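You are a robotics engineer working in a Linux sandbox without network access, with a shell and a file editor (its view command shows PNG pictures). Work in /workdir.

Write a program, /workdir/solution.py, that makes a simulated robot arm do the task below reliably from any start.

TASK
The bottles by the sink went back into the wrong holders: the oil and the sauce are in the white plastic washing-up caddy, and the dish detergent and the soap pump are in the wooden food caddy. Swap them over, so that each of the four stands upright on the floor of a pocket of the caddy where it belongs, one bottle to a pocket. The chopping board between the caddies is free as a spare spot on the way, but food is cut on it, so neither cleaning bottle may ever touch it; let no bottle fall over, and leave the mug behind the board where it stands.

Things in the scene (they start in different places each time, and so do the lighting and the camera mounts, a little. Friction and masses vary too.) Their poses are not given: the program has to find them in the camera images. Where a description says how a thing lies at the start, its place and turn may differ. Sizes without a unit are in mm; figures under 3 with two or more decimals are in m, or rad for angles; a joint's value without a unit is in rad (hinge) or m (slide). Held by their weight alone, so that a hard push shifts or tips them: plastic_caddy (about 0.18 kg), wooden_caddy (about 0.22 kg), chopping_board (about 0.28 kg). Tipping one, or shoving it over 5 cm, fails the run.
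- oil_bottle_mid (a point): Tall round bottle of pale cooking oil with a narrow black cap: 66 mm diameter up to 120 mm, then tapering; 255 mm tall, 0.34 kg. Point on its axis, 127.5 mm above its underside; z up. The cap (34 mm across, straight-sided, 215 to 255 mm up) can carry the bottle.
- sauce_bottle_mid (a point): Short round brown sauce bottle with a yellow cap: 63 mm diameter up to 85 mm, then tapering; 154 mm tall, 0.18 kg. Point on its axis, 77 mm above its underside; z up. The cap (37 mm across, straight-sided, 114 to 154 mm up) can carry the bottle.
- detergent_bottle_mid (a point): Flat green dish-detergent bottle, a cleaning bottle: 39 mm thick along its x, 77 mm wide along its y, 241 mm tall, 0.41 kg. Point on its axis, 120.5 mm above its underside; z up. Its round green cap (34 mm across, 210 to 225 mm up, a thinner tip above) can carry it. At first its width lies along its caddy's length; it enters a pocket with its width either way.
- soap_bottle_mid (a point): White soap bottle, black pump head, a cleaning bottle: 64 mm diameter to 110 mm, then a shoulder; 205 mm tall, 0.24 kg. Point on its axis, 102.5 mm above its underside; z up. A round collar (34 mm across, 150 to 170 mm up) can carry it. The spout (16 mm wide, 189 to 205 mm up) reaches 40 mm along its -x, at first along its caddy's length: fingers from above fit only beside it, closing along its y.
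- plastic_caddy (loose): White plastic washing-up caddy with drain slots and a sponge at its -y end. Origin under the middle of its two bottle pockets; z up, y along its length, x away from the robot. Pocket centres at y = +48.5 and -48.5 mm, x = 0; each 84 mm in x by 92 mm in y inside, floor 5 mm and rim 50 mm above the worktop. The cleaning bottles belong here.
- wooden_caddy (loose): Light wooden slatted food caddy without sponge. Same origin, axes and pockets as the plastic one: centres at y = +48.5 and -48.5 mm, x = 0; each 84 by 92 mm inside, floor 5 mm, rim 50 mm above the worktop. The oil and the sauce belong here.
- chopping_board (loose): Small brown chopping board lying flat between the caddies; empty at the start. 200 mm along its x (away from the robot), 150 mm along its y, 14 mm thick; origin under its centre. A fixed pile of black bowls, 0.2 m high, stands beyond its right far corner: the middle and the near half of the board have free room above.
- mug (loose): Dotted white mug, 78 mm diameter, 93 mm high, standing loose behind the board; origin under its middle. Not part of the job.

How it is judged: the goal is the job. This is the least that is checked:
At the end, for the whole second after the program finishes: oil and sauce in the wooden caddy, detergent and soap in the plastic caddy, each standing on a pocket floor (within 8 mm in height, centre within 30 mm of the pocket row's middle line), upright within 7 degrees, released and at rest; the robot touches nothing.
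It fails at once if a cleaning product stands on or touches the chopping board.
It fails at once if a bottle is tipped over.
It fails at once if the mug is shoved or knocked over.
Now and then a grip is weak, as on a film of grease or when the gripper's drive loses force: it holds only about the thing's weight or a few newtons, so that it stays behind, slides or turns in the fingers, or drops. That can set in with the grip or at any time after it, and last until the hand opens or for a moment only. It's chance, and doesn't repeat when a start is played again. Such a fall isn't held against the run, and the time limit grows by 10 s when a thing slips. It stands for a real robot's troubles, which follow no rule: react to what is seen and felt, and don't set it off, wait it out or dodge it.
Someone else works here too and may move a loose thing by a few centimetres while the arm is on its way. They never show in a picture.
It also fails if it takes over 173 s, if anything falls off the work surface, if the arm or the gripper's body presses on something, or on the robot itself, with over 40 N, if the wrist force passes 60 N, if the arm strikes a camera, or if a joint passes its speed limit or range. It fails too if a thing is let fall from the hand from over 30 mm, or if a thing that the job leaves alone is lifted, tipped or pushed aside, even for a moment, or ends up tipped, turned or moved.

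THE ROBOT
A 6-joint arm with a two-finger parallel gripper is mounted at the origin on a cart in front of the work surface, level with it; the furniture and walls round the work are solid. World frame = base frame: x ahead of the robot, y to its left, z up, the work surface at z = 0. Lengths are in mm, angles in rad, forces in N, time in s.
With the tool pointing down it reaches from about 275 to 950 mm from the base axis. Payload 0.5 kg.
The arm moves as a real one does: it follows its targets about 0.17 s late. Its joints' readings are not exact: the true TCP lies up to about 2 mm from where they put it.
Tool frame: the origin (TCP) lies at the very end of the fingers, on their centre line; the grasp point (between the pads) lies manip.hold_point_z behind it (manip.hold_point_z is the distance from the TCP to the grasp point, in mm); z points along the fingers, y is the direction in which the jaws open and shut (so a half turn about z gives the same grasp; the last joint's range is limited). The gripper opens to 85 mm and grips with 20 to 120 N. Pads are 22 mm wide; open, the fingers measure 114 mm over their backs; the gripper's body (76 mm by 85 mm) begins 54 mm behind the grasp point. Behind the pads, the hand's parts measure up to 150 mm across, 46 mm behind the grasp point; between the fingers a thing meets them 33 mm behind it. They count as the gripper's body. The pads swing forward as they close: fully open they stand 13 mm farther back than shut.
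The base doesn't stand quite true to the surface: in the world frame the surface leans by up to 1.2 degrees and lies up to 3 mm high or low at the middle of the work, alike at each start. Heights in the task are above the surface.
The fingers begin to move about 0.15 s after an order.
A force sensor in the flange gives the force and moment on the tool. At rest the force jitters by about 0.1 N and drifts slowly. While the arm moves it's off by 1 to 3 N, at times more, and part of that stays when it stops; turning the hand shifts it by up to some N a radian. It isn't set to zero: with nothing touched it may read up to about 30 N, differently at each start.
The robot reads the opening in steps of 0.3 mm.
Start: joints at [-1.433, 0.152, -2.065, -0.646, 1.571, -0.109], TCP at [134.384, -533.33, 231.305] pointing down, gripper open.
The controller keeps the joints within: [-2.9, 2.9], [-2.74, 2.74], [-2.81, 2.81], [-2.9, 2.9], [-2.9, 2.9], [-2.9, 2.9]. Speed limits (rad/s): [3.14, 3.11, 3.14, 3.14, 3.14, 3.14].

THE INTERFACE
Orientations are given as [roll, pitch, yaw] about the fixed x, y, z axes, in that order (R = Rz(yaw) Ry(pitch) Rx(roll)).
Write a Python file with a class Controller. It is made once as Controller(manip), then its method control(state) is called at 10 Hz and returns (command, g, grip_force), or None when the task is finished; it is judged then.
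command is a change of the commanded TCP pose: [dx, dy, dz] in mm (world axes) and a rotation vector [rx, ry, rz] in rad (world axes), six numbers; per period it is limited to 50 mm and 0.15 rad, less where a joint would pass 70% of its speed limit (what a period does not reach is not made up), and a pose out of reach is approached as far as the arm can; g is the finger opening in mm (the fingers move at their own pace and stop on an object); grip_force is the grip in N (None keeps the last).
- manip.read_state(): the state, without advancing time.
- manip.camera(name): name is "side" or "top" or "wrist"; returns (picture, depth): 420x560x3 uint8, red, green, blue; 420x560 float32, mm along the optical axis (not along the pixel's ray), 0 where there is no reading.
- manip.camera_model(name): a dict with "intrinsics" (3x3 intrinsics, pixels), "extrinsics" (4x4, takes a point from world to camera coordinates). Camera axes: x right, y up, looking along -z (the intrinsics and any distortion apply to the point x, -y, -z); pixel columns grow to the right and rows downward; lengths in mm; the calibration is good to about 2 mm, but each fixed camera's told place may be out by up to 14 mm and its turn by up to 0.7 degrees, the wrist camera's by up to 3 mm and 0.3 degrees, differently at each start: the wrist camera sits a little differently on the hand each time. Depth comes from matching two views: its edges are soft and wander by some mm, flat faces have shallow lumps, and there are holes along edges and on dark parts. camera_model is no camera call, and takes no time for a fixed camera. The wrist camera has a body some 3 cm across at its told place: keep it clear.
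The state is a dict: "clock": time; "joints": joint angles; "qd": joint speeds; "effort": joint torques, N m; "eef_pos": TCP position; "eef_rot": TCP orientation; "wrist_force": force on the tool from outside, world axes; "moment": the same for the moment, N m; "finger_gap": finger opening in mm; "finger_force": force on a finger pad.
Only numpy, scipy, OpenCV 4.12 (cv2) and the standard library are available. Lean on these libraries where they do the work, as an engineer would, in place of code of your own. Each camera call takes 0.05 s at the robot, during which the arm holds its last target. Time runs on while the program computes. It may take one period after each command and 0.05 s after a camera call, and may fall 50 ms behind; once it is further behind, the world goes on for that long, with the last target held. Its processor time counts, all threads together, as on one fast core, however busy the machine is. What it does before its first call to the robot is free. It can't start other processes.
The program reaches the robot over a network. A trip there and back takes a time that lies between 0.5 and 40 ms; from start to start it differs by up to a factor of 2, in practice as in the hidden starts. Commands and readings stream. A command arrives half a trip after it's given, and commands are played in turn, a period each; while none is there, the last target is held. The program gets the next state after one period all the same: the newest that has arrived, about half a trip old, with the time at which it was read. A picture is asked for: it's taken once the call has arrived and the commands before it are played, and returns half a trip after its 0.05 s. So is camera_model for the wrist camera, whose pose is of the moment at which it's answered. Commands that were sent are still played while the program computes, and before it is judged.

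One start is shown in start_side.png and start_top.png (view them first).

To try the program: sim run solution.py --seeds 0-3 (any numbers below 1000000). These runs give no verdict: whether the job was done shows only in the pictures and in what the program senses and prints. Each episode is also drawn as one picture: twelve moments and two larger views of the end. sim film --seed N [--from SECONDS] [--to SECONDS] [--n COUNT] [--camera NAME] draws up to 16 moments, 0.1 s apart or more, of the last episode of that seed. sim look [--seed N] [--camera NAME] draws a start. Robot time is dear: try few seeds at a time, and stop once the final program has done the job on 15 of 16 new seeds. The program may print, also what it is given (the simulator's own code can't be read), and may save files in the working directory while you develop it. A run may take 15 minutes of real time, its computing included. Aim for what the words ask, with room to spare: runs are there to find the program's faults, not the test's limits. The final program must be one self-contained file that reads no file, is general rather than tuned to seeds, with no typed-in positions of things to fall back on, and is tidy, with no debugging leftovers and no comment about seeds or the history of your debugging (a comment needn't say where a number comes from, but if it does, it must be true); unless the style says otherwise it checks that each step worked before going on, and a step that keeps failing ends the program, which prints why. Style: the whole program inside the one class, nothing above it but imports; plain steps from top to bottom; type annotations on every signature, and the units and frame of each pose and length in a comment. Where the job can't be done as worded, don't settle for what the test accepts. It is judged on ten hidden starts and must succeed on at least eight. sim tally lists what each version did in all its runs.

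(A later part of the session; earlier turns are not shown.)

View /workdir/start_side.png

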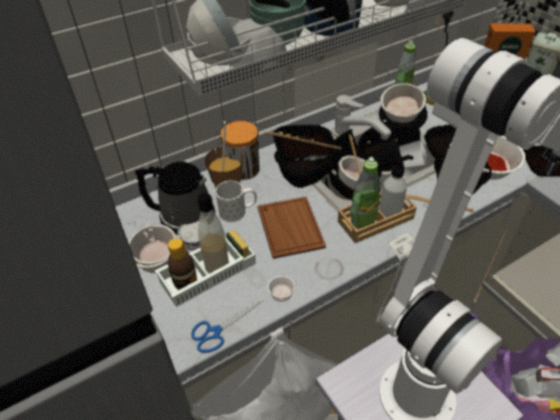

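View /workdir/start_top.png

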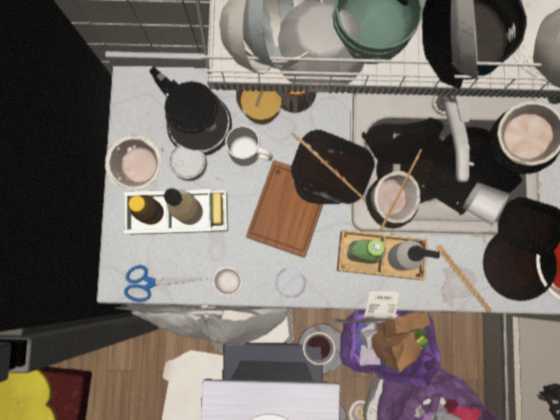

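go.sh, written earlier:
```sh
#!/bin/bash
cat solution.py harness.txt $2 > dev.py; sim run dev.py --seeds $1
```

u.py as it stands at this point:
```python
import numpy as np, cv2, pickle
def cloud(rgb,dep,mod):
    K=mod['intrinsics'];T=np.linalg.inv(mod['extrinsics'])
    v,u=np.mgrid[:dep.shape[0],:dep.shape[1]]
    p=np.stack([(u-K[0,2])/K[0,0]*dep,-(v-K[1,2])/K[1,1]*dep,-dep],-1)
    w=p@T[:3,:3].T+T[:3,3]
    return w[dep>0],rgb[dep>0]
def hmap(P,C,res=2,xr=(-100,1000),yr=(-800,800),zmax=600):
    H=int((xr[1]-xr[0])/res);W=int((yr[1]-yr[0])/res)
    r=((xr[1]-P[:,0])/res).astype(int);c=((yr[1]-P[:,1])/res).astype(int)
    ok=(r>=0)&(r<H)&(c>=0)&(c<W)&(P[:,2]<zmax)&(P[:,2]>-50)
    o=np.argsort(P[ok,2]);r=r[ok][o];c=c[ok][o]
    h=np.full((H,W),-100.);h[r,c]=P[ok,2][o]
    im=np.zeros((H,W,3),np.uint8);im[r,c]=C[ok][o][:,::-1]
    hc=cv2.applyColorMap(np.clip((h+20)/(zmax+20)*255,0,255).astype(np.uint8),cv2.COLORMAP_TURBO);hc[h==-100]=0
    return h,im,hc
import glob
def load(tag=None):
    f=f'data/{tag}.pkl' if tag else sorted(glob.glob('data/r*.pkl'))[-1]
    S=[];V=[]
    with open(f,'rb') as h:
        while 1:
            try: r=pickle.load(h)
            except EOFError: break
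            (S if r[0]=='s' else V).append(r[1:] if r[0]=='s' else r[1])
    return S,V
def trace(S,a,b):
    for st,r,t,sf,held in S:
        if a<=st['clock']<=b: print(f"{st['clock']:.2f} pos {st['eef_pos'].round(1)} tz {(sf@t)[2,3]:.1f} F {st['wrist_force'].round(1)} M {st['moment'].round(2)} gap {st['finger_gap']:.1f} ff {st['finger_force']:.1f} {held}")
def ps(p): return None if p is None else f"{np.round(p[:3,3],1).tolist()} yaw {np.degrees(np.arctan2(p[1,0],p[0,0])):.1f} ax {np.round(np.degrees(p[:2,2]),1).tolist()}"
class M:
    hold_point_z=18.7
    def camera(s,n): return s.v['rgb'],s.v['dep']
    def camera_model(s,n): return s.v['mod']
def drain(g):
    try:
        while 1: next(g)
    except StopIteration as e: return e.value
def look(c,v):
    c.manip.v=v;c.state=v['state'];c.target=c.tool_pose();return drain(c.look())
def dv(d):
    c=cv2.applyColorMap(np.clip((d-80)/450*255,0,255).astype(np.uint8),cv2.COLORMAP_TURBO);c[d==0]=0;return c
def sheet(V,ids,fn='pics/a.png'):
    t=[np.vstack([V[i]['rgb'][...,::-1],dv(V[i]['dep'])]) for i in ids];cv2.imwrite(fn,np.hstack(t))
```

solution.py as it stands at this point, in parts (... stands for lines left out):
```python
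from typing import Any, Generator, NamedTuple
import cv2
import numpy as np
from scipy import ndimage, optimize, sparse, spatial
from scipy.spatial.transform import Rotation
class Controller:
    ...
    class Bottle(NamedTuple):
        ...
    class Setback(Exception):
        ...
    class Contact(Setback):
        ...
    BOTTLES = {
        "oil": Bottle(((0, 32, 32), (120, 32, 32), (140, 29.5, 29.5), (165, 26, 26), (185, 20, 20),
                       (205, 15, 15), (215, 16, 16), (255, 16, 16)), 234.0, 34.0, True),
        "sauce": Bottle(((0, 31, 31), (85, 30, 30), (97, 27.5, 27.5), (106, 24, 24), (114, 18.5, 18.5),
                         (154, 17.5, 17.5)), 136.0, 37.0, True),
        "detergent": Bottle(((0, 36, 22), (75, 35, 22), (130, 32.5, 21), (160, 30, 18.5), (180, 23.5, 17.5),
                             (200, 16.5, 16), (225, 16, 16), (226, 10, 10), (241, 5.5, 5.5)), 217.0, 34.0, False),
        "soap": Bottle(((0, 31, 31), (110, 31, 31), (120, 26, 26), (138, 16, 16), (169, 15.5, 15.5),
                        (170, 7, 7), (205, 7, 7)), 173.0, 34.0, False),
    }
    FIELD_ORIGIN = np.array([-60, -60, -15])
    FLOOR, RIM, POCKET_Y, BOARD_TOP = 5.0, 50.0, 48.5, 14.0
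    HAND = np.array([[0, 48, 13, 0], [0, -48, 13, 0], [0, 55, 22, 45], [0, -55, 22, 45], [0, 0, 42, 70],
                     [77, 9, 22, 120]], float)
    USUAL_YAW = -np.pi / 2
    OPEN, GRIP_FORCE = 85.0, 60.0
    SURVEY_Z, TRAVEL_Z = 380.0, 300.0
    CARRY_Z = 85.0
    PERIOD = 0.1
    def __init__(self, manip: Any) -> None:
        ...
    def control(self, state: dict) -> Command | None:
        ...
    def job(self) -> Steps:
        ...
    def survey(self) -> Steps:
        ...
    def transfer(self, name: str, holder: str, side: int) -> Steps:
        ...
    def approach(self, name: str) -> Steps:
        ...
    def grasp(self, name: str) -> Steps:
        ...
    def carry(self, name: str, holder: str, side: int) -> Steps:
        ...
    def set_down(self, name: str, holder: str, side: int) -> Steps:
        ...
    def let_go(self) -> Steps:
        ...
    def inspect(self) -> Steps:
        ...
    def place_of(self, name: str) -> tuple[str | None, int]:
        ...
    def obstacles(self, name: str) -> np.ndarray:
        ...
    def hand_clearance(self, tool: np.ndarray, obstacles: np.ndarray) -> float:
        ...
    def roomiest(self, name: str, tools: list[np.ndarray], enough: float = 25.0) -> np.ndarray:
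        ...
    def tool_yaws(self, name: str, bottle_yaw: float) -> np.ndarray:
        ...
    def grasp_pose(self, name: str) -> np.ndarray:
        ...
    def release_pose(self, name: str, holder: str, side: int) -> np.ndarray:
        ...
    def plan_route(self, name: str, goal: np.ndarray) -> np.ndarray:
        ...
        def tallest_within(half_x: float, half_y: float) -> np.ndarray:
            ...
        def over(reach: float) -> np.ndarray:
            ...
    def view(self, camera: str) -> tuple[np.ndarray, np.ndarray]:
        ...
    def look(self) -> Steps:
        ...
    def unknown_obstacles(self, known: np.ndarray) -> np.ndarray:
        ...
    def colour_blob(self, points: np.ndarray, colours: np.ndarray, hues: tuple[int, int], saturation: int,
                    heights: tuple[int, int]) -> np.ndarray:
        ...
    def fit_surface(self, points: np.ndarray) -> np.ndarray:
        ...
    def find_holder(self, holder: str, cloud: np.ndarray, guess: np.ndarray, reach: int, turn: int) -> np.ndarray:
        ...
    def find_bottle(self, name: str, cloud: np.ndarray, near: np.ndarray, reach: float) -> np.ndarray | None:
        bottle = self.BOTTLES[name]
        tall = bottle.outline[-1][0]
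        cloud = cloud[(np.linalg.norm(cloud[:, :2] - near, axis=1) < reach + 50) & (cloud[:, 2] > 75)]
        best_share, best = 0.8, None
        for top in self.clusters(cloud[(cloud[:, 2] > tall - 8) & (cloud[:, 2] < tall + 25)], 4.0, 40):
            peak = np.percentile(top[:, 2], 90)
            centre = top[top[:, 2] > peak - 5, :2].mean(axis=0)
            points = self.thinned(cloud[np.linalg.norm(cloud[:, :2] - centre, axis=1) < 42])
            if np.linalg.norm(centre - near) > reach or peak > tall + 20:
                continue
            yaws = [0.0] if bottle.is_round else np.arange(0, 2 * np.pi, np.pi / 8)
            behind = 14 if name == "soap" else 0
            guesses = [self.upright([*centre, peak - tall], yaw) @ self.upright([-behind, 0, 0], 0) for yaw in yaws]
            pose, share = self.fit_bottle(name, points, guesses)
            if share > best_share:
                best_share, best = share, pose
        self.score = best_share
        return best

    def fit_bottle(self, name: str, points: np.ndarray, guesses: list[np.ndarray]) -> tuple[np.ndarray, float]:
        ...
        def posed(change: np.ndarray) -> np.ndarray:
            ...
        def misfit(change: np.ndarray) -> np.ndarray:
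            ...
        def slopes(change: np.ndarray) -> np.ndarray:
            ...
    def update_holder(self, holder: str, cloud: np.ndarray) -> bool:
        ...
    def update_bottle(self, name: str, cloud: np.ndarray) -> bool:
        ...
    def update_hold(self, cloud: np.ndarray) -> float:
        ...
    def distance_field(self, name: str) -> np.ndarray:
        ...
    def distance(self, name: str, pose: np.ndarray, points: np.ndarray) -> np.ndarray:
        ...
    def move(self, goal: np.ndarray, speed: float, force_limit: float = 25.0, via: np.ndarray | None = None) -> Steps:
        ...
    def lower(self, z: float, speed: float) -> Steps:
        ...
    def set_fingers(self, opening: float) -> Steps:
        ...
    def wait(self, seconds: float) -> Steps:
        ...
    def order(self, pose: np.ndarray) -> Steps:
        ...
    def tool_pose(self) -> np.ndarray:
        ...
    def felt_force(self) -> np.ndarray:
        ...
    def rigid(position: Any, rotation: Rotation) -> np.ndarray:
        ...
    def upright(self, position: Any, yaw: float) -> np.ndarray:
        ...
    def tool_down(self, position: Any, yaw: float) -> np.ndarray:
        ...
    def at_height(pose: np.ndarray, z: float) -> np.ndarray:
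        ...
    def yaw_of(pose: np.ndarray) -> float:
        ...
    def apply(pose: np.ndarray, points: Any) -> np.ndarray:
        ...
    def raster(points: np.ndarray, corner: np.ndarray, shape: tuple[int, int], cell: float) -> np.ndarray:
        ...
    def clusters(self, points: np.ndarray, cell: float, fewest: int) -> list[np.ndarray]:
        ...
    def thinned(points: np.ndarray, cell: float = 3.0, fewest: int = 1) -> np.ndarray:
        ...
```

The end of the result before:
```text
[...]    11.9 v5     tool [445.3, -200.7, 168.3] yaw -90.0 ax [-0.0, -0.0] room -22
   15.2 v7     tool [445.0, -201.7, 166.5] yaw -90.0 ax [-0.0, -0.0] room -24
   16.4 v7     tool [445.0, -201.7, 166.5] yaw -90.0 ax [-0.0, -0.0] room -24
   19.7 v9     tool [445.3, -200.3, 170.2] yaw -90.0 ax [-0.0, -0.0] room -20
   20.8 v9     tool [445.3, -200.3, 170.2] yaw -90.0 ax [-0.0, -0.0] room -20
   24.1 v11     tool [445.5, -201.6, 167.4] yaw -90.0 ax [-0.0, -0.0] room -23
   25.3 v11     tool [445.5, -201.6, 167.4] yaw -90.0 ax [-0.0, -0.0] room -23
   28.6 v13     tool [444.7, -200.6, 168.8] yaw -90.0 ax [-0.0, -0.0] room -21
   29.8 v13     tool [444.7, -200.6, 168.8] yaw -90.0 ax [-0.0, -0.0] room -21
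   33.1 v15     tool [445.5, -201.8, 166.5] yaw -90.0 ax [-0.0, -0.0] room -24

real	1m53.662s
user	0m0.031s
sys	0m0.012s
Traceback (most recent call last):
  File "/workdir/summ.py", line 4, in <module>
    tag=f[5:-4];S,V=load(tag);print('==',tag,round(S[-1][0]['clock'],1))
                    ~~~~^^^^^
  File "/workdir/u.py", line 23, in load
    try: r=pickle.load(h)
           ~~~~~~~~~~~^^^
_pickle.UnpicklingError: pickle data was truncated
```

```bash
cd /workdir; python3 - <<'E'
s=open('solution.py').read()
def rep(a,b):
    global s
    assert s.count(a)==1,a
    s=s.replace(a,b)
rep('''            if np.linalg.norm(centre - near) > reach or peak > tall + 20:
                continue
''','''            if np.linalg.norm(centre - near) > reach or peak > tall + 20:
                continue
''')
rep('''            if share > best_share:
''','''            if share > best_share and -8 < pose[2, 3] < self.BOARD_TOP + 6:
''')
open('solution.py','w').write(s)
s=open('harness.txt').read()
rep("while s.nv<len(s.views): _pk.dump(('v',s.views[s.nv]),s.pk); s.views[s.nv]=None; s.nv+=1","""while s.nv<len(s.views):
            v=s.views[s.nv]; v['rgb']=cv2.imencode('.jpg',v['rgb'])[1] if s.nv else v['rgb']; v['dep']=(v['dep']*20).clip(0,65535).astype(np.uint16)
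            _pk.dump(('v',v),s.pk); s.views[s.nv]=None; s.nv+=1""")
open('harness.txt','w').write(s)
s=open('u.py').read()
rep("except EOFError: break","""except (EOFError,pickle.UnpicklingError): break
            if r[0]=='v':
                v=r[1]
                if v['rgb'].ndim<3: v['rgb']=cv2.imdecode(v['rgb'],1)
                if v['dep'].dtype==np.uint16: v['dep']=v['dep'].astype(np.float32)/20""")
open('u.py','w').write(s)
E
ls -la data | head -40; ulimit -f
cat > replay.py <<'E'
from u import *
import solution,sys
c=solution.Controller(M())
for f in sorted(glob.glob('data/r*.pkl')):
    S,V=load(f[5:-4]);c.surface=S[-1][3];print(f)
    for i,v in enumerate(V):
        if v['cam']!='wrist' or v['held'] or i<4: continue
        cl=look(c,v);o=[]
        for n in c.BOTTLES:
            p=c.find_bottle(n,cl,c.target[:2,3],200)
            if p is not None: o.append(f"{n[:3]} {p[:3,3].round().astype(int).tolist()} {c.score:.2f}")
        print('  ',i,c.target[:3,3].round().astype(int).tolist(),o)
E
python3 replay.py | awk 'length>0' | head -120; grep -v tool data/r218507740304.txt | tail -45
```

```text
total 391464
drwxr-xr-x 2 agent agent     4096 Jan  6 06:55 .
drwxr-xr-x 4 agent agent     4096 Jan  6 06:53 ..
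-rw-r--r-- 1 agent agent  4941144 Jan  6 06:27 p0.pkl
-rw-r--r-- 1 agent agent 38012437 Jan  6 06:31 p1.pkl
-rw-r--r-- 1 agent agent 18367189 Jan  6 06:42 r217726040.pkl
-rw-r--r-- 1 agent agent     2344 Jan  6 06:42 r217726040.txt
-rw-r--r-- 1 agent agent 13302553 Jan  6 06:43 r217822334.pkl
-rw-r--r-- 1 agent agent     1900 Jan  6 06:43 r217822334.txt
-rw-r--r-- 1 agent agent 48640586 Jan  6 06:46 r217870737.pkl
-rw-r--r-- 1 agent agent     8167 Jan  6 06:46 r217870737.txt
-rw-r--r-- 1 agent agent 48664116 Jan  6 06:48 r218007333.pkl
-rw-r--r-- 1 agent agent     8204 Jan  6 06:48 r218007333.txt
-rw-r--r-- 1 agent agent 48617987 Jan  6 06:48 r218007430.pkl
-rw-r--r-- 1 agent agent     8201 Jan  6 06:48 r218007430.txt
-rw-r--r-- 1 agent agent 26705508 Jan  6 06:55 r218507736874.pkl
-rw-r--r-- 1 agent agent     4315 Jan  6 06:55 r218507736874.txt
-rw-r--r-- 1 agent agent 26699873 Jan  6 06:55 r218507736929.pkl
-rw-r--r-- 1 agent agent     4301 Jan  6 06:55 r218507736929.txt
-rw-r--r-- 1 agent agent 26701000 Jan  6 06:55 r218507737887.pkl
-rw-r--r-- 1 agent agent     4276 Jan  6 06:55 r218507737887.txt
-rw-r--r-- 1 agent agent 67108864 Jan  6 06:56 r218507740304.pkl
-rw-r--r-- 1 agent agent    10501 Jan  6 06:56 r218507740304.txt
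-rw-r--r-- 1 agent agent  3294355 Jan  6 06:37 t1799217467128474305.pkl
-rw-r--r-- 1 agent agent  3294355 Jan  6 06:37 t1799217467201184517.pkl
-rw-r--r-- 1 agent agent  3294355 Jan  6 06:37 t1799217467203079658.pkl
-rw-r--r-- 1 agent agent  3294355 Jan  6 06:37 t1799217467227169975.pkl
-rw-r--r-- 1 agent agent  3294355 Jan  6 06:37 t1799217471178065871.pkl
-rw-r--r-- 1 agent agent  3294355 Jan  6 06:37 t1799217471215458478.pkl
-rw-r--r-- 1 agent agent  3294355 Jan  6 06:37 t1799217471307062163.pkl
-rw-r--r-- 1 agent agent  3294355 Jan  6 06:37 t1799217471418027943.pkl
-rw-r--r-- 1 agent agent  3294355 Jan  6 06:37 t1799217474505407691.pkl
-rw-r--r-- 1 agent agent  3294355 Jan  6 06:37 t1799217474636644565.pkl
unlimited
data/r217726040.pkl
   4 [537, 199, 302] ['oil [538, 299, 4] 1.00', 'sau [534, 197, 3] 0.98']
   5 [535, 198, 171] ['sau [534, 197, 3] 0.98']
   6 [540, 291, 301] ['oil [539, 299, 4] 0.99', 'sau [536, 200, 3] 0.98']
   7 [540, 302, 247] ['oil [539, 298, 3] 0.99', 'sau [535, 199, 3] 1.00']
data/r217822334.pkl
   4 [536, 199, 302] ['oil [539, 298, 4] 1.00', 'sau [535, 198, 3] 0.99', 'det [554, 291, 13] 0.83']
   5 [535, 199, 299] ['oil [538, 298, 6] 1.00', 'sau [535, 198, 4] 0.98', 'det [523, 290, 13] 0.87']
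   6 [535, 198, 301] ['oil [540, 298, 6] 1.00', 'sau [535, 199, 4] 0.98', 'det [554, 291, 12] 0.83']
   7 [535, 199, 301] ['oil [540, 298, 5] 1.00', 'sau [535, 199, 4] 0.98', 'det [524, 293, 13] 0.87']
data/r217870737.pkl
   4 [536, 199, 302] ['oil [539, 299, 5] 1.00', 'sau [535, 199, 3] 0.99', 'det [524, 294, 14] 0.85']
   5 [535, 198, 171] ['sau [535, 196, 3] 0.98']
   8 [445, -11, 299] ['sau [448, -9, 14] 0.98']
   9 [412, -193, 301] ['sau [448, -12, 14] 1.00', 'det [413, -194, 6] 0.98', 'soa [412, -283, 6] 0.98']
   10 [412, -195, 260] ['det [410, -194, 5] 0.98', 'soa [411, -283, 5] 0.99']
   13 [536, 199, 300] ['oil [539, 298, 5] 0.99', 'det [538, 200, 5] 0.99']
   14 [538, 297, 301] ['oil [540, 299, 4] 0.99', 'det [536, 205, 3] 1.00']
   15 [539, 298, 272] ['oil [538, 298, 4] 0.99', 'det [535, 204, 3] 1.00']
   18 [415, -188, 300] ['oil [416, -189, 6] 0.99', 'sau [447, -11, 13] 1.00', 'soa [412, -282, 6] 0.98']
   19 [413, -284, 301] ['oil [416, -190, 6] 1.00', 'det [431, -197, 18] 0.84', 'soa [413, -286, 6] 0.96']
   20 [413, -285, 224] ['soa [411, -287, 5] 0.97']
   23 [537, 299, 300] ['det [536, 204, 3] 1.00', 'soa [538, 300, 4] 0.96']
   24 [448, -10, 301] ['sau [445, -10, 13] 0.99']
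   25 [448, -10, 181] ['sau [446, -11, 13] 0.98']
   28 [413, -286, 300] ['oil [416, -190, 7] 1.00', 'sau [416, -285, 6] 0.98', 'det [429, -197, 16] 0.84']
data/r218007333.pkl
   4 [387, -283, 301] ['oil [387, -285, 7] 0.98', 'sau [395, -187, 6] 0.97']
   5 [388, -286, 275] ['oil [387, -285, 6] 0.98', 'sau [392, -189, 6] 0.95']
   8 [498, 2, 300] ['oil [501, 2, 15] 0.98']
   9 [538, 244, 301] ['det [544, 346, 6] 0.99', 'soa [537, 247, 5] 0.95']
   10 [539, 245, 224] ['soa [537, 244, 5] 0.94']
   13 [384, -283, 300] ['sau [396, -186, 6] 0.99', 'soa [388, -284, 6] 0.94']
   14 [395, -185, 301] ['sau [393, -185, 6] 0.97', 'soa [388, -281, 6] 0.99']
   15 [393, -185, 174] ['sau [392, -186, 5] 0.98', 'soa [388, -283, 6] 0.99']
   18 [537, 249, 300] ['oil [545, 342, 11] 0.87', 'sau [540, 253, 6] 0.98', 'det [545, 346, 6] 1.00']
   19 [545, 344, 301] ['oil [540, 343, 12] 0.82', 'sau [540, 251, 5] 0.99', 'det [539, 347, 6] 0.97']
   20 [544, 345, 260] ['oil [542, 342, 11] 0.84', 'sau [541, 251, 5] 1.00', 'det [542, 346, 6] 0.97']
   23 [390, -185, 300] ['oil [392, -188, 10] 0.82', 'det [390, -184, 6] 0.97', 'soa [388, -281, 6] 0.98']
   24 [500, 1, 301] ['oil [501, 2, 15] 0.98']
   25 [501, 1, 283] ['oil [499, 2, 15] 0.98']
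   28 [539, 346, 300] ['oil [542, 345, 6] 0.98', 'sau [540, 251, 6] 0.98']
data/r218007430.pkl
   4 [534, 152, 301] ['oil [533, 152, 6] 0.98', 'sau [545, 243, 6] 0.97']
   5 [533, 151, 274] ['oil [533, 151, 6] 0.99', 'sau [543, 246, 6] 0.96']
   8 [468, -34, 300] ['oil [469, -35, 15] 0.99']
   9 [401, -321, 301] ['oil [410, -229, 11] 0.86', 'det [407, -225, 6] 0.99', 'soa [402, -325, 6] 0.93']
   10 [403, -324, 225] ['soa [400, -324, 6] 0.95']
   13 [531, 153, 300] ['sau [544, 249, 6] 0.99', 'soa [532, 153, 6] 0.95']
   14 [545, 248, 301] ['sau [543, 249, 5] 0.98', 'soa [531, 154, 6] 0.99']
   15 [543, 248, 173] ['sau [542, 247, 5] 0.98', 'soa [532, 154, 5] 1.00']
   18 [397, -322, 300] ['oil [409, -229, 11] 0.89', 'sau [403, -321, 6] 0.98', 'det [410, -225, 6] 1.00']
   19 [409, -224, 301] ['oil [409, -226, -7] 0.81', 'sau [401, -319, 6] 0.98', 'det [410, -224, 6] 0.98']
   20 [408, -223, 261] ['oil [409, -229, 12] 0.85', 'sau [401, -320, 6] 0.99', 'det [408, -224, 6] 0.99']
   23 [541, 250, 300] ['oil [543, 247, 11] 0.82', 'det [542, 251, 6] 0.98', 'soa [532, 156, 6] 0.98']
   24 [470, -34, 301] ['oil [469, -34, 15] 0.99']
   25 [469, -35, 283] ['oil [469, -35, 15] 0.99']
   28 [408, -225, 300] ['oil [410, -226, 7] 0.99', 'sau [402, -320, 6] 0.99']
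data/r218507736874.pkl
   4 [411, -287, 301] ['oil [408, -189, 5] 1.00', 'sau [410, -286, 5] 0.97', 'det [422, -198, 13] 0.85']
   5 [410, -289, 173] ['sau [410, -289, 4] 0.97']
   6 [409, -192, 301] ['oil [409, -188, 4] 0.98', 'sau [411, -286, 5] 0.98']
   7 [411, -287, 173] ['sau [410, -289, 4] 0.97']
   8 [408, -192, 300] ['oil [409, -188, 4] 0.98', 'sau [411, -285, 5] 0.98']
   9 [410, -287, 173] ['sau [410, -289, 4] 0.97']
   10 [409, -192, 301] ['oil [408, -188, 4] 0.98', 'sau [410, -286, 4] 0.98']
   11 [411, -287, 173] ['sau [410, -288, 4] 0.97']
   12 [409, -192, 301] ['oil [408, -188, 4] 0.97', 'sau [411, -286, 5] 0.99']
   13 [411, -287, 173] ['sau [410, -288, 4] 0.97']
   14 [409, -192, 301] ['oil [409, -188, 4] 0.98', 'sau [411, -286, 4] 0.98']
   15 [410, -288, 173] ['sau [410, -289, 4] 0.98']
data/r218507736929.pkl
   4 [411, -295, 301] ['oil [416, -201, 6] 1.00', 'sau [411, -294, 5] 0.98', 'det [401, -207, 14] 0.85']
   5 [411, -297, 173] ['sau [409, -296, 5] 0.98']
   6 [414, -204, 301] ['oil [416, -200, 6] 0.99', 'sau [410, -293, 6] 0.99']
   7 [411, -295, 174] ['sau [409, -296, 5] 0.98']
   8 [414, -204, 301] ['oil [416, -200, 6] 0.99', 'sau [410, -294, 5] 0.99']
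   9 [411, -295, 174] ['sau [409, -296, 5] 0.98']
   10 [414, -205, 301] ['oil [415, -200, 5] 0.99', 'sau [410, -294, 6] 0.99']
   11 [411, -295, 174] ['sau [410, -296, 5] 0.98']
   12 [414, -204, 301] ['oil [414, -200, 5] 0.98', 'sau [410, -293, 6] 0.99']
   13 [410, -294, 174] ['sau [409, -296, 5] 0.98']
   14 [414, -203, 301] ['oil [415, -199, 6] 0.99', 'sau [411, -295, 6] 0.99']
   15 [411, -294, 174] ['sau [409, -296, 5] 0.98']
data/r218507737887.pkl
   4 [447, -293, 301] ['oil [446, -199, 6] 1.00', 'sau [446, -295, 5] 0.94', 'det [432, -207, 17] 0.82', 'soa [535, -144, 16] 0.83']
   5 [447, -294, 173] ['sau [445, -294, 5] 0.95']
   6 [445, -202, 300] ['oil [444, -199, 6] 0.98', 'sau [446, -292, 6] 1.00']
   7 [446, -293, 174] ['sau [445, -294, 5] 0.94']
   8 [445, -203, 301] ['oil [445, -199, 5] 0.97', 'sau [446, -292, 6] 1.00']
   9 [446, -293, 174] ['sau [445, -294, 5] 0.94']
   10 [445, -201, 300] ['oil [445, -199, 6] 0.97', 'sau [446, -292, 6] 0.99']
   11 [446, -293, 174] ['sau [446, -294, 5] 0.94']
   12 [446, -202, 300] ['oil [444, -199, 6] 0.97', 'sau [446, -292, 6] 1.00']
   13 [446, -293, 174] ['sau [446, -294, 5] 0.94']
   14 [445, -201, 300] ['oil [444, -199, 6] 0.98', 'sau [445, -293, 5] 1.00']
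   15 [446, -293, 174] ['sau [445, -294, 5] 0.94']
data/r218507740304.pkl
   4 [534, 181, 301] ['oil [536, 179, 4] 0.98', 'sau [530, 272, 5] 0.98']
   5 [534, 180, 272] ['oil [535, 179, 4] 0.98', 'sau [531, 269, 5] 0.96']
   12 [478, -24, 300] ['oil [481, -25, 14] 0.99']
   13 [440, -322, 301] ['det [440, -227, 5] 0.99', 'soa [441, -324, 6] 0.94']
   14 [441, -324, 224] ['soa [441, -325, 5] 0.96']
   21 [533, 179, 300] ['sau [531, 272, 5] 1.00', 'soa [535, 179, 6] 0.95']
   22 [529, 273, 301] ['sau [529, 272, 5] 0.97', 'soa [535, 183, 5] 0.98']
   23 [530, 273, 172] ['sau [530, 273, 5] 0.98', 'soa [536, 182, 4] 0.99']
   30 [438, -323, 300] ['sau [443, -323, 6] 0.97', 'det [439, -227, 6] 1.00']
   31 [441, -225, 301] ['oil [441, -230, 10] 0.82', 'sau [442, -321, 6] 0.99', 'det [440, -226, 6] 0.97']
   32 [439, -225, 261] ['oil [441, -231, 11] 0.83', 'sau [442, -321, 5] 0.99', 'det [440, -226, 6] 0.98']
   39 [524, 277, 300] ['det [526, 278, 5] 0.98', 'soa [535, 180, 5] 0.98']
  32.3 v18   holder plastic [533.7, 230.1, 0.0] yaw 6.0 ax [0.0, 0.0] sc 0.27 d 3.6
  32.3 v19   route soap h 85 [[442, 110, 85], [484, 150, 85], [524, 168, 85]]
  33.9 v20   hold soap [0.4, -1.0, 155.1] yaw 4.1 ax [-0.1, -0.2] -> [1.3, -1.0, 155.0] yaw 3.4 ax [-0.3, -0.1] sc 0.99 gap 30.9
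  33.9 v20   holder plastic [529.7, 227.1, 0.0] yaw 6.5 ax [0.0, 0.0] sc 0.28 d 5.0
  38.0 v20   let_go tcp [533.9, 179.1, 160.0] yaw -83.5 ax [0.1, 0.3] bottle [536.5, 178.3, 4.9] yaw -86.9 ax [-0.2, 0.1]
  40.0 v21   holder plastic [530.7, 228.1, 0.0] yaw 5.0 ax [0.0, 0.0] sc 0.57 d 1.4
  40.0 v21   bottle soap [535.3, 178.9, 5.6] yaw -89.8 ax [0.3, 0.4] sc 0.95
  40.0 v21 TRANSFER ('sauce', 'wooden', -1)
  40.0 v21   let_go tcp [533.9, 179.1, 300.0] yaw -83.5 ax [0.1, 0.3] bottle [534.3, 178.3, 144.6] yaw -86.9 ax [0.1, 0.1]
  41.5 v22   holder plastic [529.7, 229.1, 0.0] yaw 5.0 ax [0.0, 0.0] sc 0.48 d 1.4
  41.5 v22   bottle sauce [529.2, 272.3, 4.7] yaw 1.0 ax [0.0, 0.5] sc 0.97
  43.1 v23   holder plastic [529.7, 229.1, 0.0] yaw 5.0 ax [0.0, 0.0] sc 0.41 d 0.0
  43.1 v23   bottle sauce [529.9, 272.6, 4.5] yaw -1.1 ax [-0.3, -0.3] sc 0.98
  45.8 v24   hold sauce [-1.4, 0.0, 118.3] yaw -88.9 ax [0.4, 0.2] -> [0.4, -0.5, 118.6] yaw -90.6 ax [-0.3, -0.3] sc 1.00 gap 35.8
  46.4 v25   hold sauce [0.4, -0.5, 118.6] yaw -90.6 ax [-0.3, -0.3] -> [0.4, -0.3, 118.8] yaw -94.3 ax [-0.2, -0.4] sc 1.00 gap 35.8
  46.4 v26   route sauce h 85 [[529, 272, 85], [488, 291, 85], [448, 266, 85], [408, 226, 85], [372, 186, 85], [368, 146, 85], [368, 106, 85], [368, 66, 85], [367, 26, 85], [360, -14, 85], [363, -54, 85], [368, -94, 85], [361, -134, 85], [354, -174, 85], [341, -214, 85], [339, -254, 85], [359, -294, 85], [378, -334, 85], [418, -347, 85]]
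  50.5 v27   hold sauce [0.4, -0.3, 118.8] yaw -94.3 ax [-0.2, -0.4] -> [0.9, -0.2, 118.3] yaw -95.4 ax [-0.3, -0.5] sc 1.00 gap 35.8
  50.5 v27   holder wooden [442.8, -274.9, 0.0] yaw 0.0 ax [0.0, 0.0] sc 0.16 d 2.2
  50.5 v28   route sauce h 94 [[358, -149, 85], [353, -191, 91], [341, -231, 85], [344, -271, 85], [362, -311, 85], [396, -344, 85], [434, -331, 85]]
  52.9 v29   hold sauce [0.9, -0.2, 118.3] yaw -95.4 ax [-0.3, -0.5] -> [-0.1, -0.5, 118.5] yaw -95.1 ax [-0.0, -0.4] sc 1.00 gap 35.8
  52.9 v29   holder wooden [440.8, -272.9, 0.0] yaw 0.0 ax [0.0, 0.0] sc 0.24 d 2.8
  57.0 v29   let_go tcp [439.5, -321.6, 123.8] yaw -90.0 ax [0.4, 0.0] bottle [442.1, -323.4, 5.3] yaw 5.1 ax [-0.2, 0.3]
  59.2 v30   holder wooden [442.8, -272.9, 0.0] yaw 0.0 ax [0.0, 0.0] sc 0.46 d 2.0
  59.2 v30   bottle sauce [443.2, -323.0, 5.6] yaw 0.3 ax [-0.4, 0.9] sc 0.97
  59.2 v30 TRANSFER ('detergent', 'plastic', 1)
  59.2 v30   let_go tcp [439.5, -321.6, 300.0] yaw -90.0 ax [0.4, 0.0] bottle [439.3, -323.0, 181.2] yaw 5.0 ax [0.1, 0.1]
  60.7 v31   holder wooden [441.8, -272.9, 0.0] yaw 0.0 ax [0.0, 0.0] sc 0.32 d 1.0
  60.7 v31   bottle detergent [439.9, -226.1, 5.7] yaw 90.5 ax [-0.3, 0.3] sc 0.97
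  61.8 v32   holder wooden [440.8, -273.9, 0.0] yaw 0.0 ax [0.0, 0.0] sc 0.35 d 1.4
  61.8 v32   bottle detergent [439.6, -226.3, 5.6] yaw 91.0 ax [-0.3, 0.1] sc 0.98
  64.6 v33   hold detergent [-1.0, 0.0, 199.5] yaw 180.0 ax [0.1, 0.2] -> [-0.6, -0.8, 199.9] yaw 179.9 ax [0.1, 0.1] sc 1.00 gap 31.8
  65.1 v34   hold detergent [-0.6, -0.8, 199.9] yaw 179.9 ax [0.1, 0.1] -> [-0.4, -0.6, 200.0] yaw 179.2 ax [0.0, 0.0] sc 1.00 gap 31.8
  65.1 v35   route detergent h 85 [[439, -226, 85], [436, -183, 85], [421, -143, 85], [381, -103, 85], [366, -63, 85], [361, -23, 85], [367, 17, 85], [387, 57, 85], [415, 97, 85], [416, 137, 85], [416, 177, 85], [421, 217, 85], [442, 257, 85], [481, 290, 85], [519, 283, 85]]
  68.5 v36   hold detergent [-0.4, -0.6, 200.0] yaw 179.2 ax [0.0, 0.0] -> [-0.7, -1.5, 199.6] yaw -180.0 ax [0.1, 0.2] sc 1.00 gap 31.8
  68.5 v36   holder plastic [534.7, 228.1, 0.0] yaw 4.5 ax [0.0, 0.0] sc 0.29 d 5.1
  68.5 v37   route detergent h 85 [[416, 132, 85], [419, 174, 85], [425, 214, 85], [445, 254, 85], [484, 288, 85], [522, 281, 85]]
  70.6 v38   hold detergent [-0.7, -1.5, 199.6] yaw -180.0 ax [0.1, 0.2] -> [-0.1, -0.3, 199.6] yaw 178.8 ax [-0.1, -0.1] sc 1.00 gap 31.8
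  70.6 v38   holder plastic [529.7, 229.1, 0.0] yaw 5.5 ax [0.0, 0.0] sc 0.39 d 5.1
  74.8 v38   let_go tcp [524.3, 276.9, 204.4] yaw -84.5 ax [0.1, 0.1] bottle [526.8, 277.1, 4.7] yaw 96.7 ax [-0.2, 0.0]
  76.6 v39   holder plastic [529.7, 230.1, 0.0] yaw 4.5 ax [0.0, 0.0] sc 0.45 d 1.0
  76.6 v39   bottle detergent [525.8, 278.3, 5.5] yaw 96.6 ax [0.1, -0.1] sc 0.98
  76.6 v39 TRANSFER ('oil', 'wooden', 1)
  76.6 v39   let_go tcp [524.3, 276.9, 300.0] yaw -84.5 ax [0.1, 0.1] bottle [524.1, 276.7, 100.1] yaw 96.8 ax [0.1, 0.1]
  78.8 v40   holder board [441.2, -47.4, 0.0] yaw 5.0 ax [0.0, 0.0] sc 0.76 d 0.0
  78.8 v40   bottle oil [480.5, -25.1, 13.4] yaw 0.8 ax [-0.2, 0.3] sc 0.98
```

```bash
cd /workdir; rm data/t1*.pkl data/r218507736* data/r2178223*; python3 - <<'E'
s=open('solution.py').read()
def rep(a,b):
    global s
    assert s.count(a)==1,a
    s=s.replace(a,b)
rep("best_share, best = 0.8, None","best_share, best = 0.86, None")
rep('''            if np.linalg.norm(centre - near) > reach or peak > tall + 20:
                continue
''','''            taken = any(np.linalg.norm(pose[:2, 3] - centre) < 35 for other, pose in self.bottles.items() if other != name)
            if taken or np.linalg.norm(centre - near) > reach:
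                continue
''')
open('solution.py','w').write(s)
E
cat > drop.txt <<'E'
_H = Controller
class Controller(_H):
    def __init__(s,m):
        super().__init__(m); s.rng=np.random.default_rng(); s.dropped=set(); s.openfor=0; s.n=0; s.at=None
    def transfer(s,*a):
        s.n+=1; s.at=None; return (yield from super().transfer(*a))
    def plan_route(s,n,*a):
        r=super().plan_route(n,*a)
        if s.n not in s.dropped and s.at is None: s.at=r[int(s.rng.uniform(.1,.9)*len(r)),:2]
        return r
    def control(s,st):
        r=super().control(st)
        if r is None: return r
        if s.held and s.at is not None and np.linalg.norm(s.tool_pose()[:2,3]-s.at)<25:
            s.at=None; s.dropped.add(s.n); s.openfor=1; print(f"{st['clock']:.1f} INJECT drop {s.held} at {(s.tool_pose()@s.hold)[:3,3].round()}")
        if s.openfor>0:
            s.openfor-=1; return r[0],st['finger_gap']+8,r[2]
        return r
E
time ./go.sh 5-7 drop.txt
```

```text
seed 5: ran (39.7 s, 0.87 s of it while the program computed)
  peaks (forces smoothed over 0.04 s; joint_speed as a share of its limit): {'wrist_N': 7.25, 'joint_speed': 0.25}
  printed:
    LOG /workdir/data/r218678905167
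    15.9 INJECT drop sauce at [ 350. -270.   87.]
    Setback with the sauce: it has slipped out of the fingers
    Setback with the sauce: it is not to be seen standing
    Setback with the sauce: it is not to be seen standing
    Setback with the sauce: it is not to be seen standing
    Setback with the sauce: it is not to be seen standing
    Setback with the sauce: it is not to be seen standing
    Giving up: the sauce could not be brought to its place
seed 6: ran (40.75 s, 0.9 s of it while the program computed)
  peaks (forces smoothed over 0.04 s; joint_speed as a share of its limit): {'wrist_N': 4.42, 'joint_speed': 0.23}
  printed:
    LOG /workdir/data/r218678959827
    16.2 INJECT drop sauce at [ 502. -222.  129.]
    Setback with the sauce: it has slipped out of the fingers
    Setback with the sauce: it is not to be seen standing
    Setback with the sauce: it is not to be seen standing
    Setback with the sauce: it is not to be seen standing
    Setback with the sauce: it is not to be seen standing
    Setback with the sauce: it is not to be seen standing
    Giving up: the sauce could not be brought to its place
seed 7: ran (42.93 s, 2.63 s of it while the program computed)
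  peaks (forces smoothed over 0.04 s; joint_speed as a share of its limit): {'wrist_N': 4.68, 'joint_speed': 0.23}
  printed:
    LOG /workdir/data/r218679010948
    17.9 INJECT drop sauce at [ 477. -115.  102.]
    Setback with the sauce: it has slipped out of the fingers
    Setback with the sauce: it is not to be seen standing
    Setback with the sauce: it is not to be seen standing
    Setback with the sauce: it is not to be seen standing
    Setback with the sauce: it is not to be seen standing
    Setback with the sauce: it is not to be seen standing
    Giving up: the sauce could not be brought to its place
seed 5 drawn, picture: /workdir/pics/film_26_5.png
seed 6 drawn, picture: /workdir/pics/film_26_6.png
seed 7 drawn, picture: /workdir/pics/film_26_7.png
3 run

real	0m59.320s
user	0m0.035s
sys	0m0.009s
```

```bash
cd /workdir; sim film --seed 5 --from 15.8 --to 18 --n 8 --camera wrist;  sim film --seed 7 --from 17.8 --to 20 --n 8 --camera wrist; python3 - <<'E'
from u import *
o=[]
for t in ('r218678905167','r218678959827','r218679010948'):
    S,V=load(t);ids=[i for i,v in enumerate(V) if v['cam']=='wrist' and not v['held'] and i>6][:3];o.append(np.hstack([V[i]['rgb'][...,::-1] for i in ids]))
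cv2.imwrite('pics/a.png',np.vstack(o))
trace(S,17.7,19)
E
```

View /workdir/pics/a.png

```text
picture: /workdir/pics/part_0_5.png
picture: /workdir/pics/part_1_7.png
17.70 pos [ 490.1 -146.3  248.6] tz 215.2 F [ 2.3 -7.6 -0.5] M [-0.18 -0.07 -0.07] gap 35.8 ff 59.4 sauce
17.80 pos [ 484.4 -130.5  240.3] tz 212.0 F [ 2.5 -7.1 -0.3] M [-0.17 -0.06 -0.07] gap 35.8 ff 59.3 sauce
17.90 pos [ 478.  -114.9  227.4] tz 210.9 F [ 2.9 -7.1 -1. ] M [-0.18 -0.07 -0.06] gap 35.8 ff 59.3 sauce
18.00 pos [470.  -97.5 216.7] tz 210.8 F [ 3.2 -7.7 -0.6] M [-0.2  -0.05 -0.06] gap 35.8 ff 59.4 sauce
18.10 pos [464.1 -78.1 212.5] tz 210.7 F [ 1.8 -7.2 -0.8] M [-0.19 -0.   -0.06] gap 38.2 ff 0.0 sauce
18.20 pos [464.4 -57.8 212.5] tz 210.6 F [ 2.3 -7.7  0.9] M [-0.17 -0.03 -0.07] gap 41.2 ff 0.0 sauce
18.30 pos [467.  -39.1 212.5] tz 210.6 F [ 1.5 -7.6  0.7] M [-0.14 -0.03 -0.06] gap 26.7 ff 0.0 None
18.40 pos [472.4 -25.4 212.2] tz 210.6 F [ 1.9 -6.6  1. ] M [-0.12 -0.05 -0.07] gap 11.8 ff 0.0 None
18.50 pos [478.3 -18.9 212. ] tz 210.6 F [ 2.6 -7.   1. ] M [-0.13 -0.08 -0.07] gap 0.3 ff 0.0 None
18.60 pos [480.3 -17.3 211.4] tz 210.6 F [ 2.  -7.6  0.5] M [-0.17 -0.05 -0.07] gap 0.0 ff 0.0 None
18.70 pos [480.9 -17.2 211.3] tz 210.6 F [ 1.5 -7.4  0.8] M [-0.17 -0.05 -0.06] gap 0.0 ff 0.0 None
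18.80 pos [481.3 -17.3 211.4] tz 210.6 F [ 2.2 -7.1  0.8] M [-0.17 -0.06 -0.06] gap 0.0 ff 0.0 None
18.90 pos [481.6 -17.3 211.4] tz 210.6 F [ 1.9 -7.4  0.6] M [-0.17 -0.05 -0.06] gap 0.0 ff 0.0 None
19.00 pos [481.7 -17.4 211.4] tz 210.6 F [ 1.7 -7.7  0.4] M [-0.17 -0.05 -0.07] gap 2.4 ff 0.0 None
```

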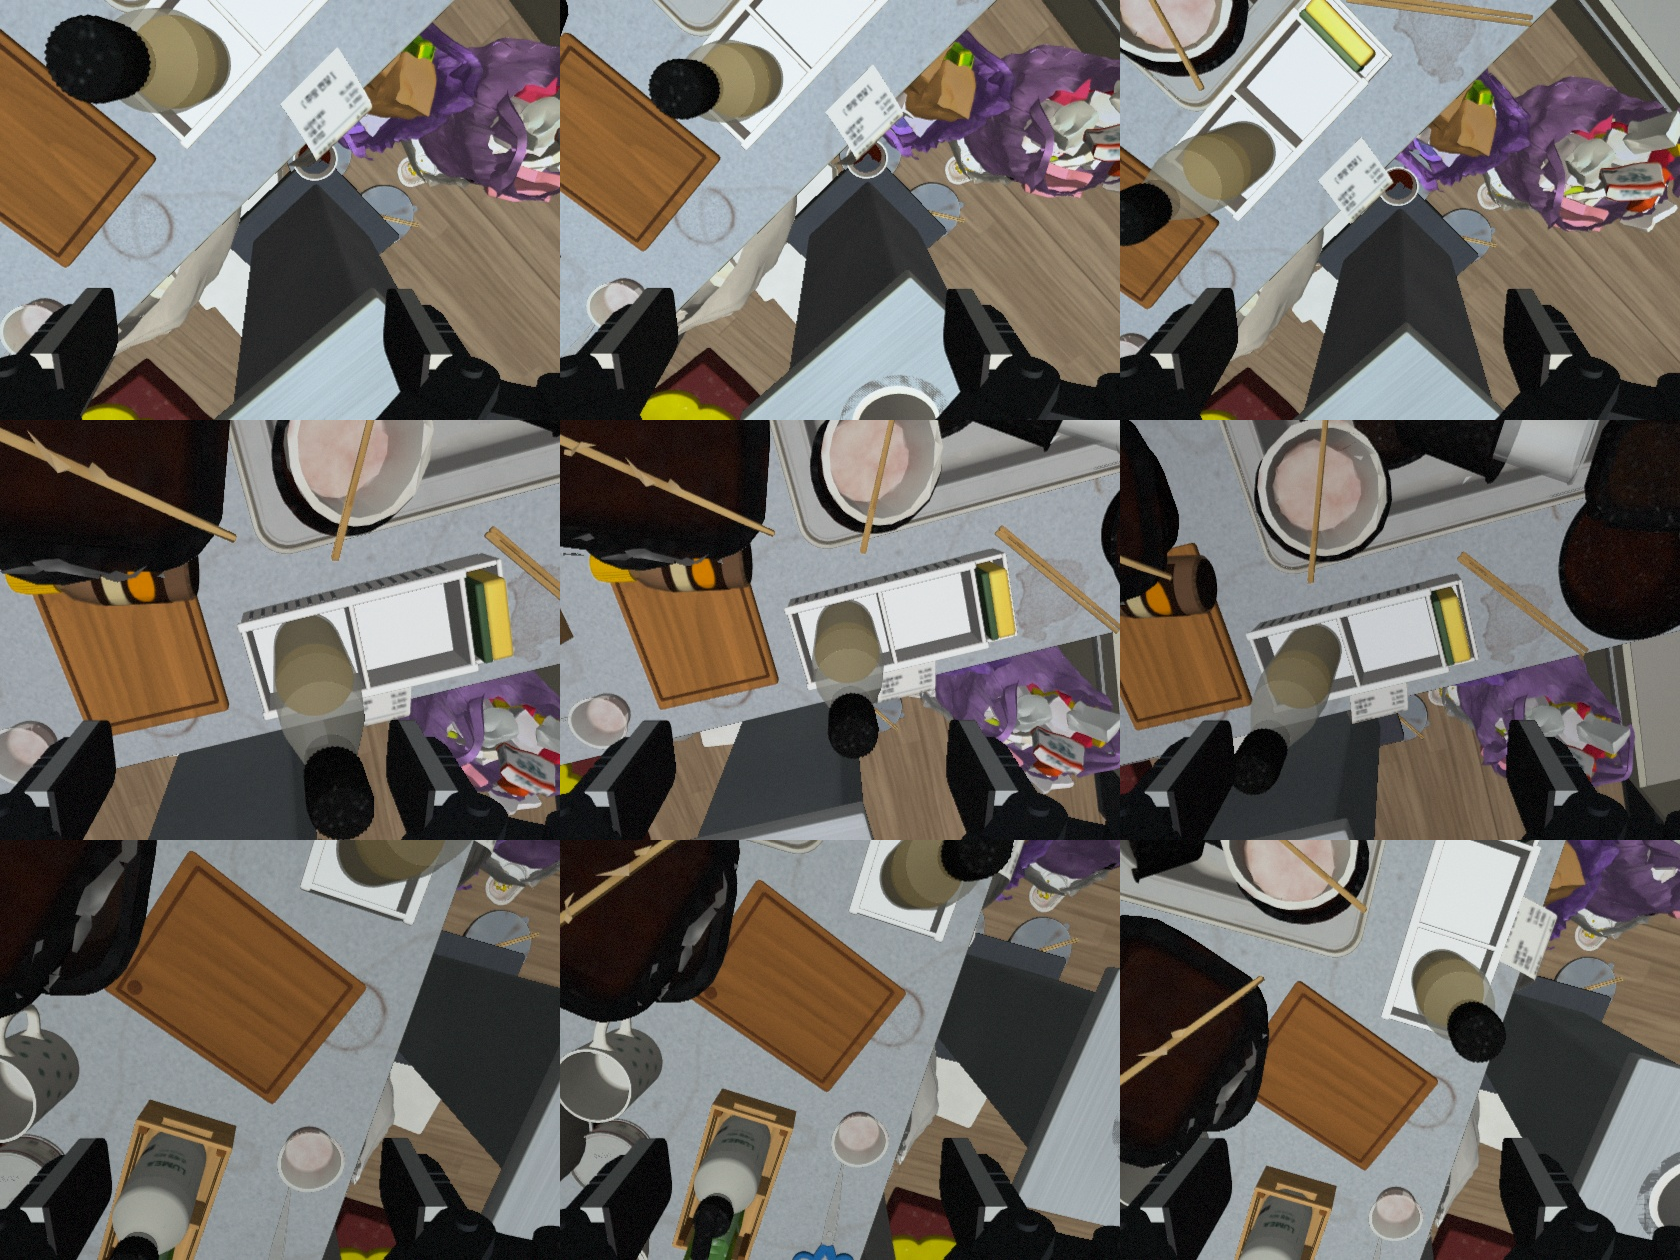

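View /workdir/pics/part_1_7.png

View /workdir/pics/part_0_5.png

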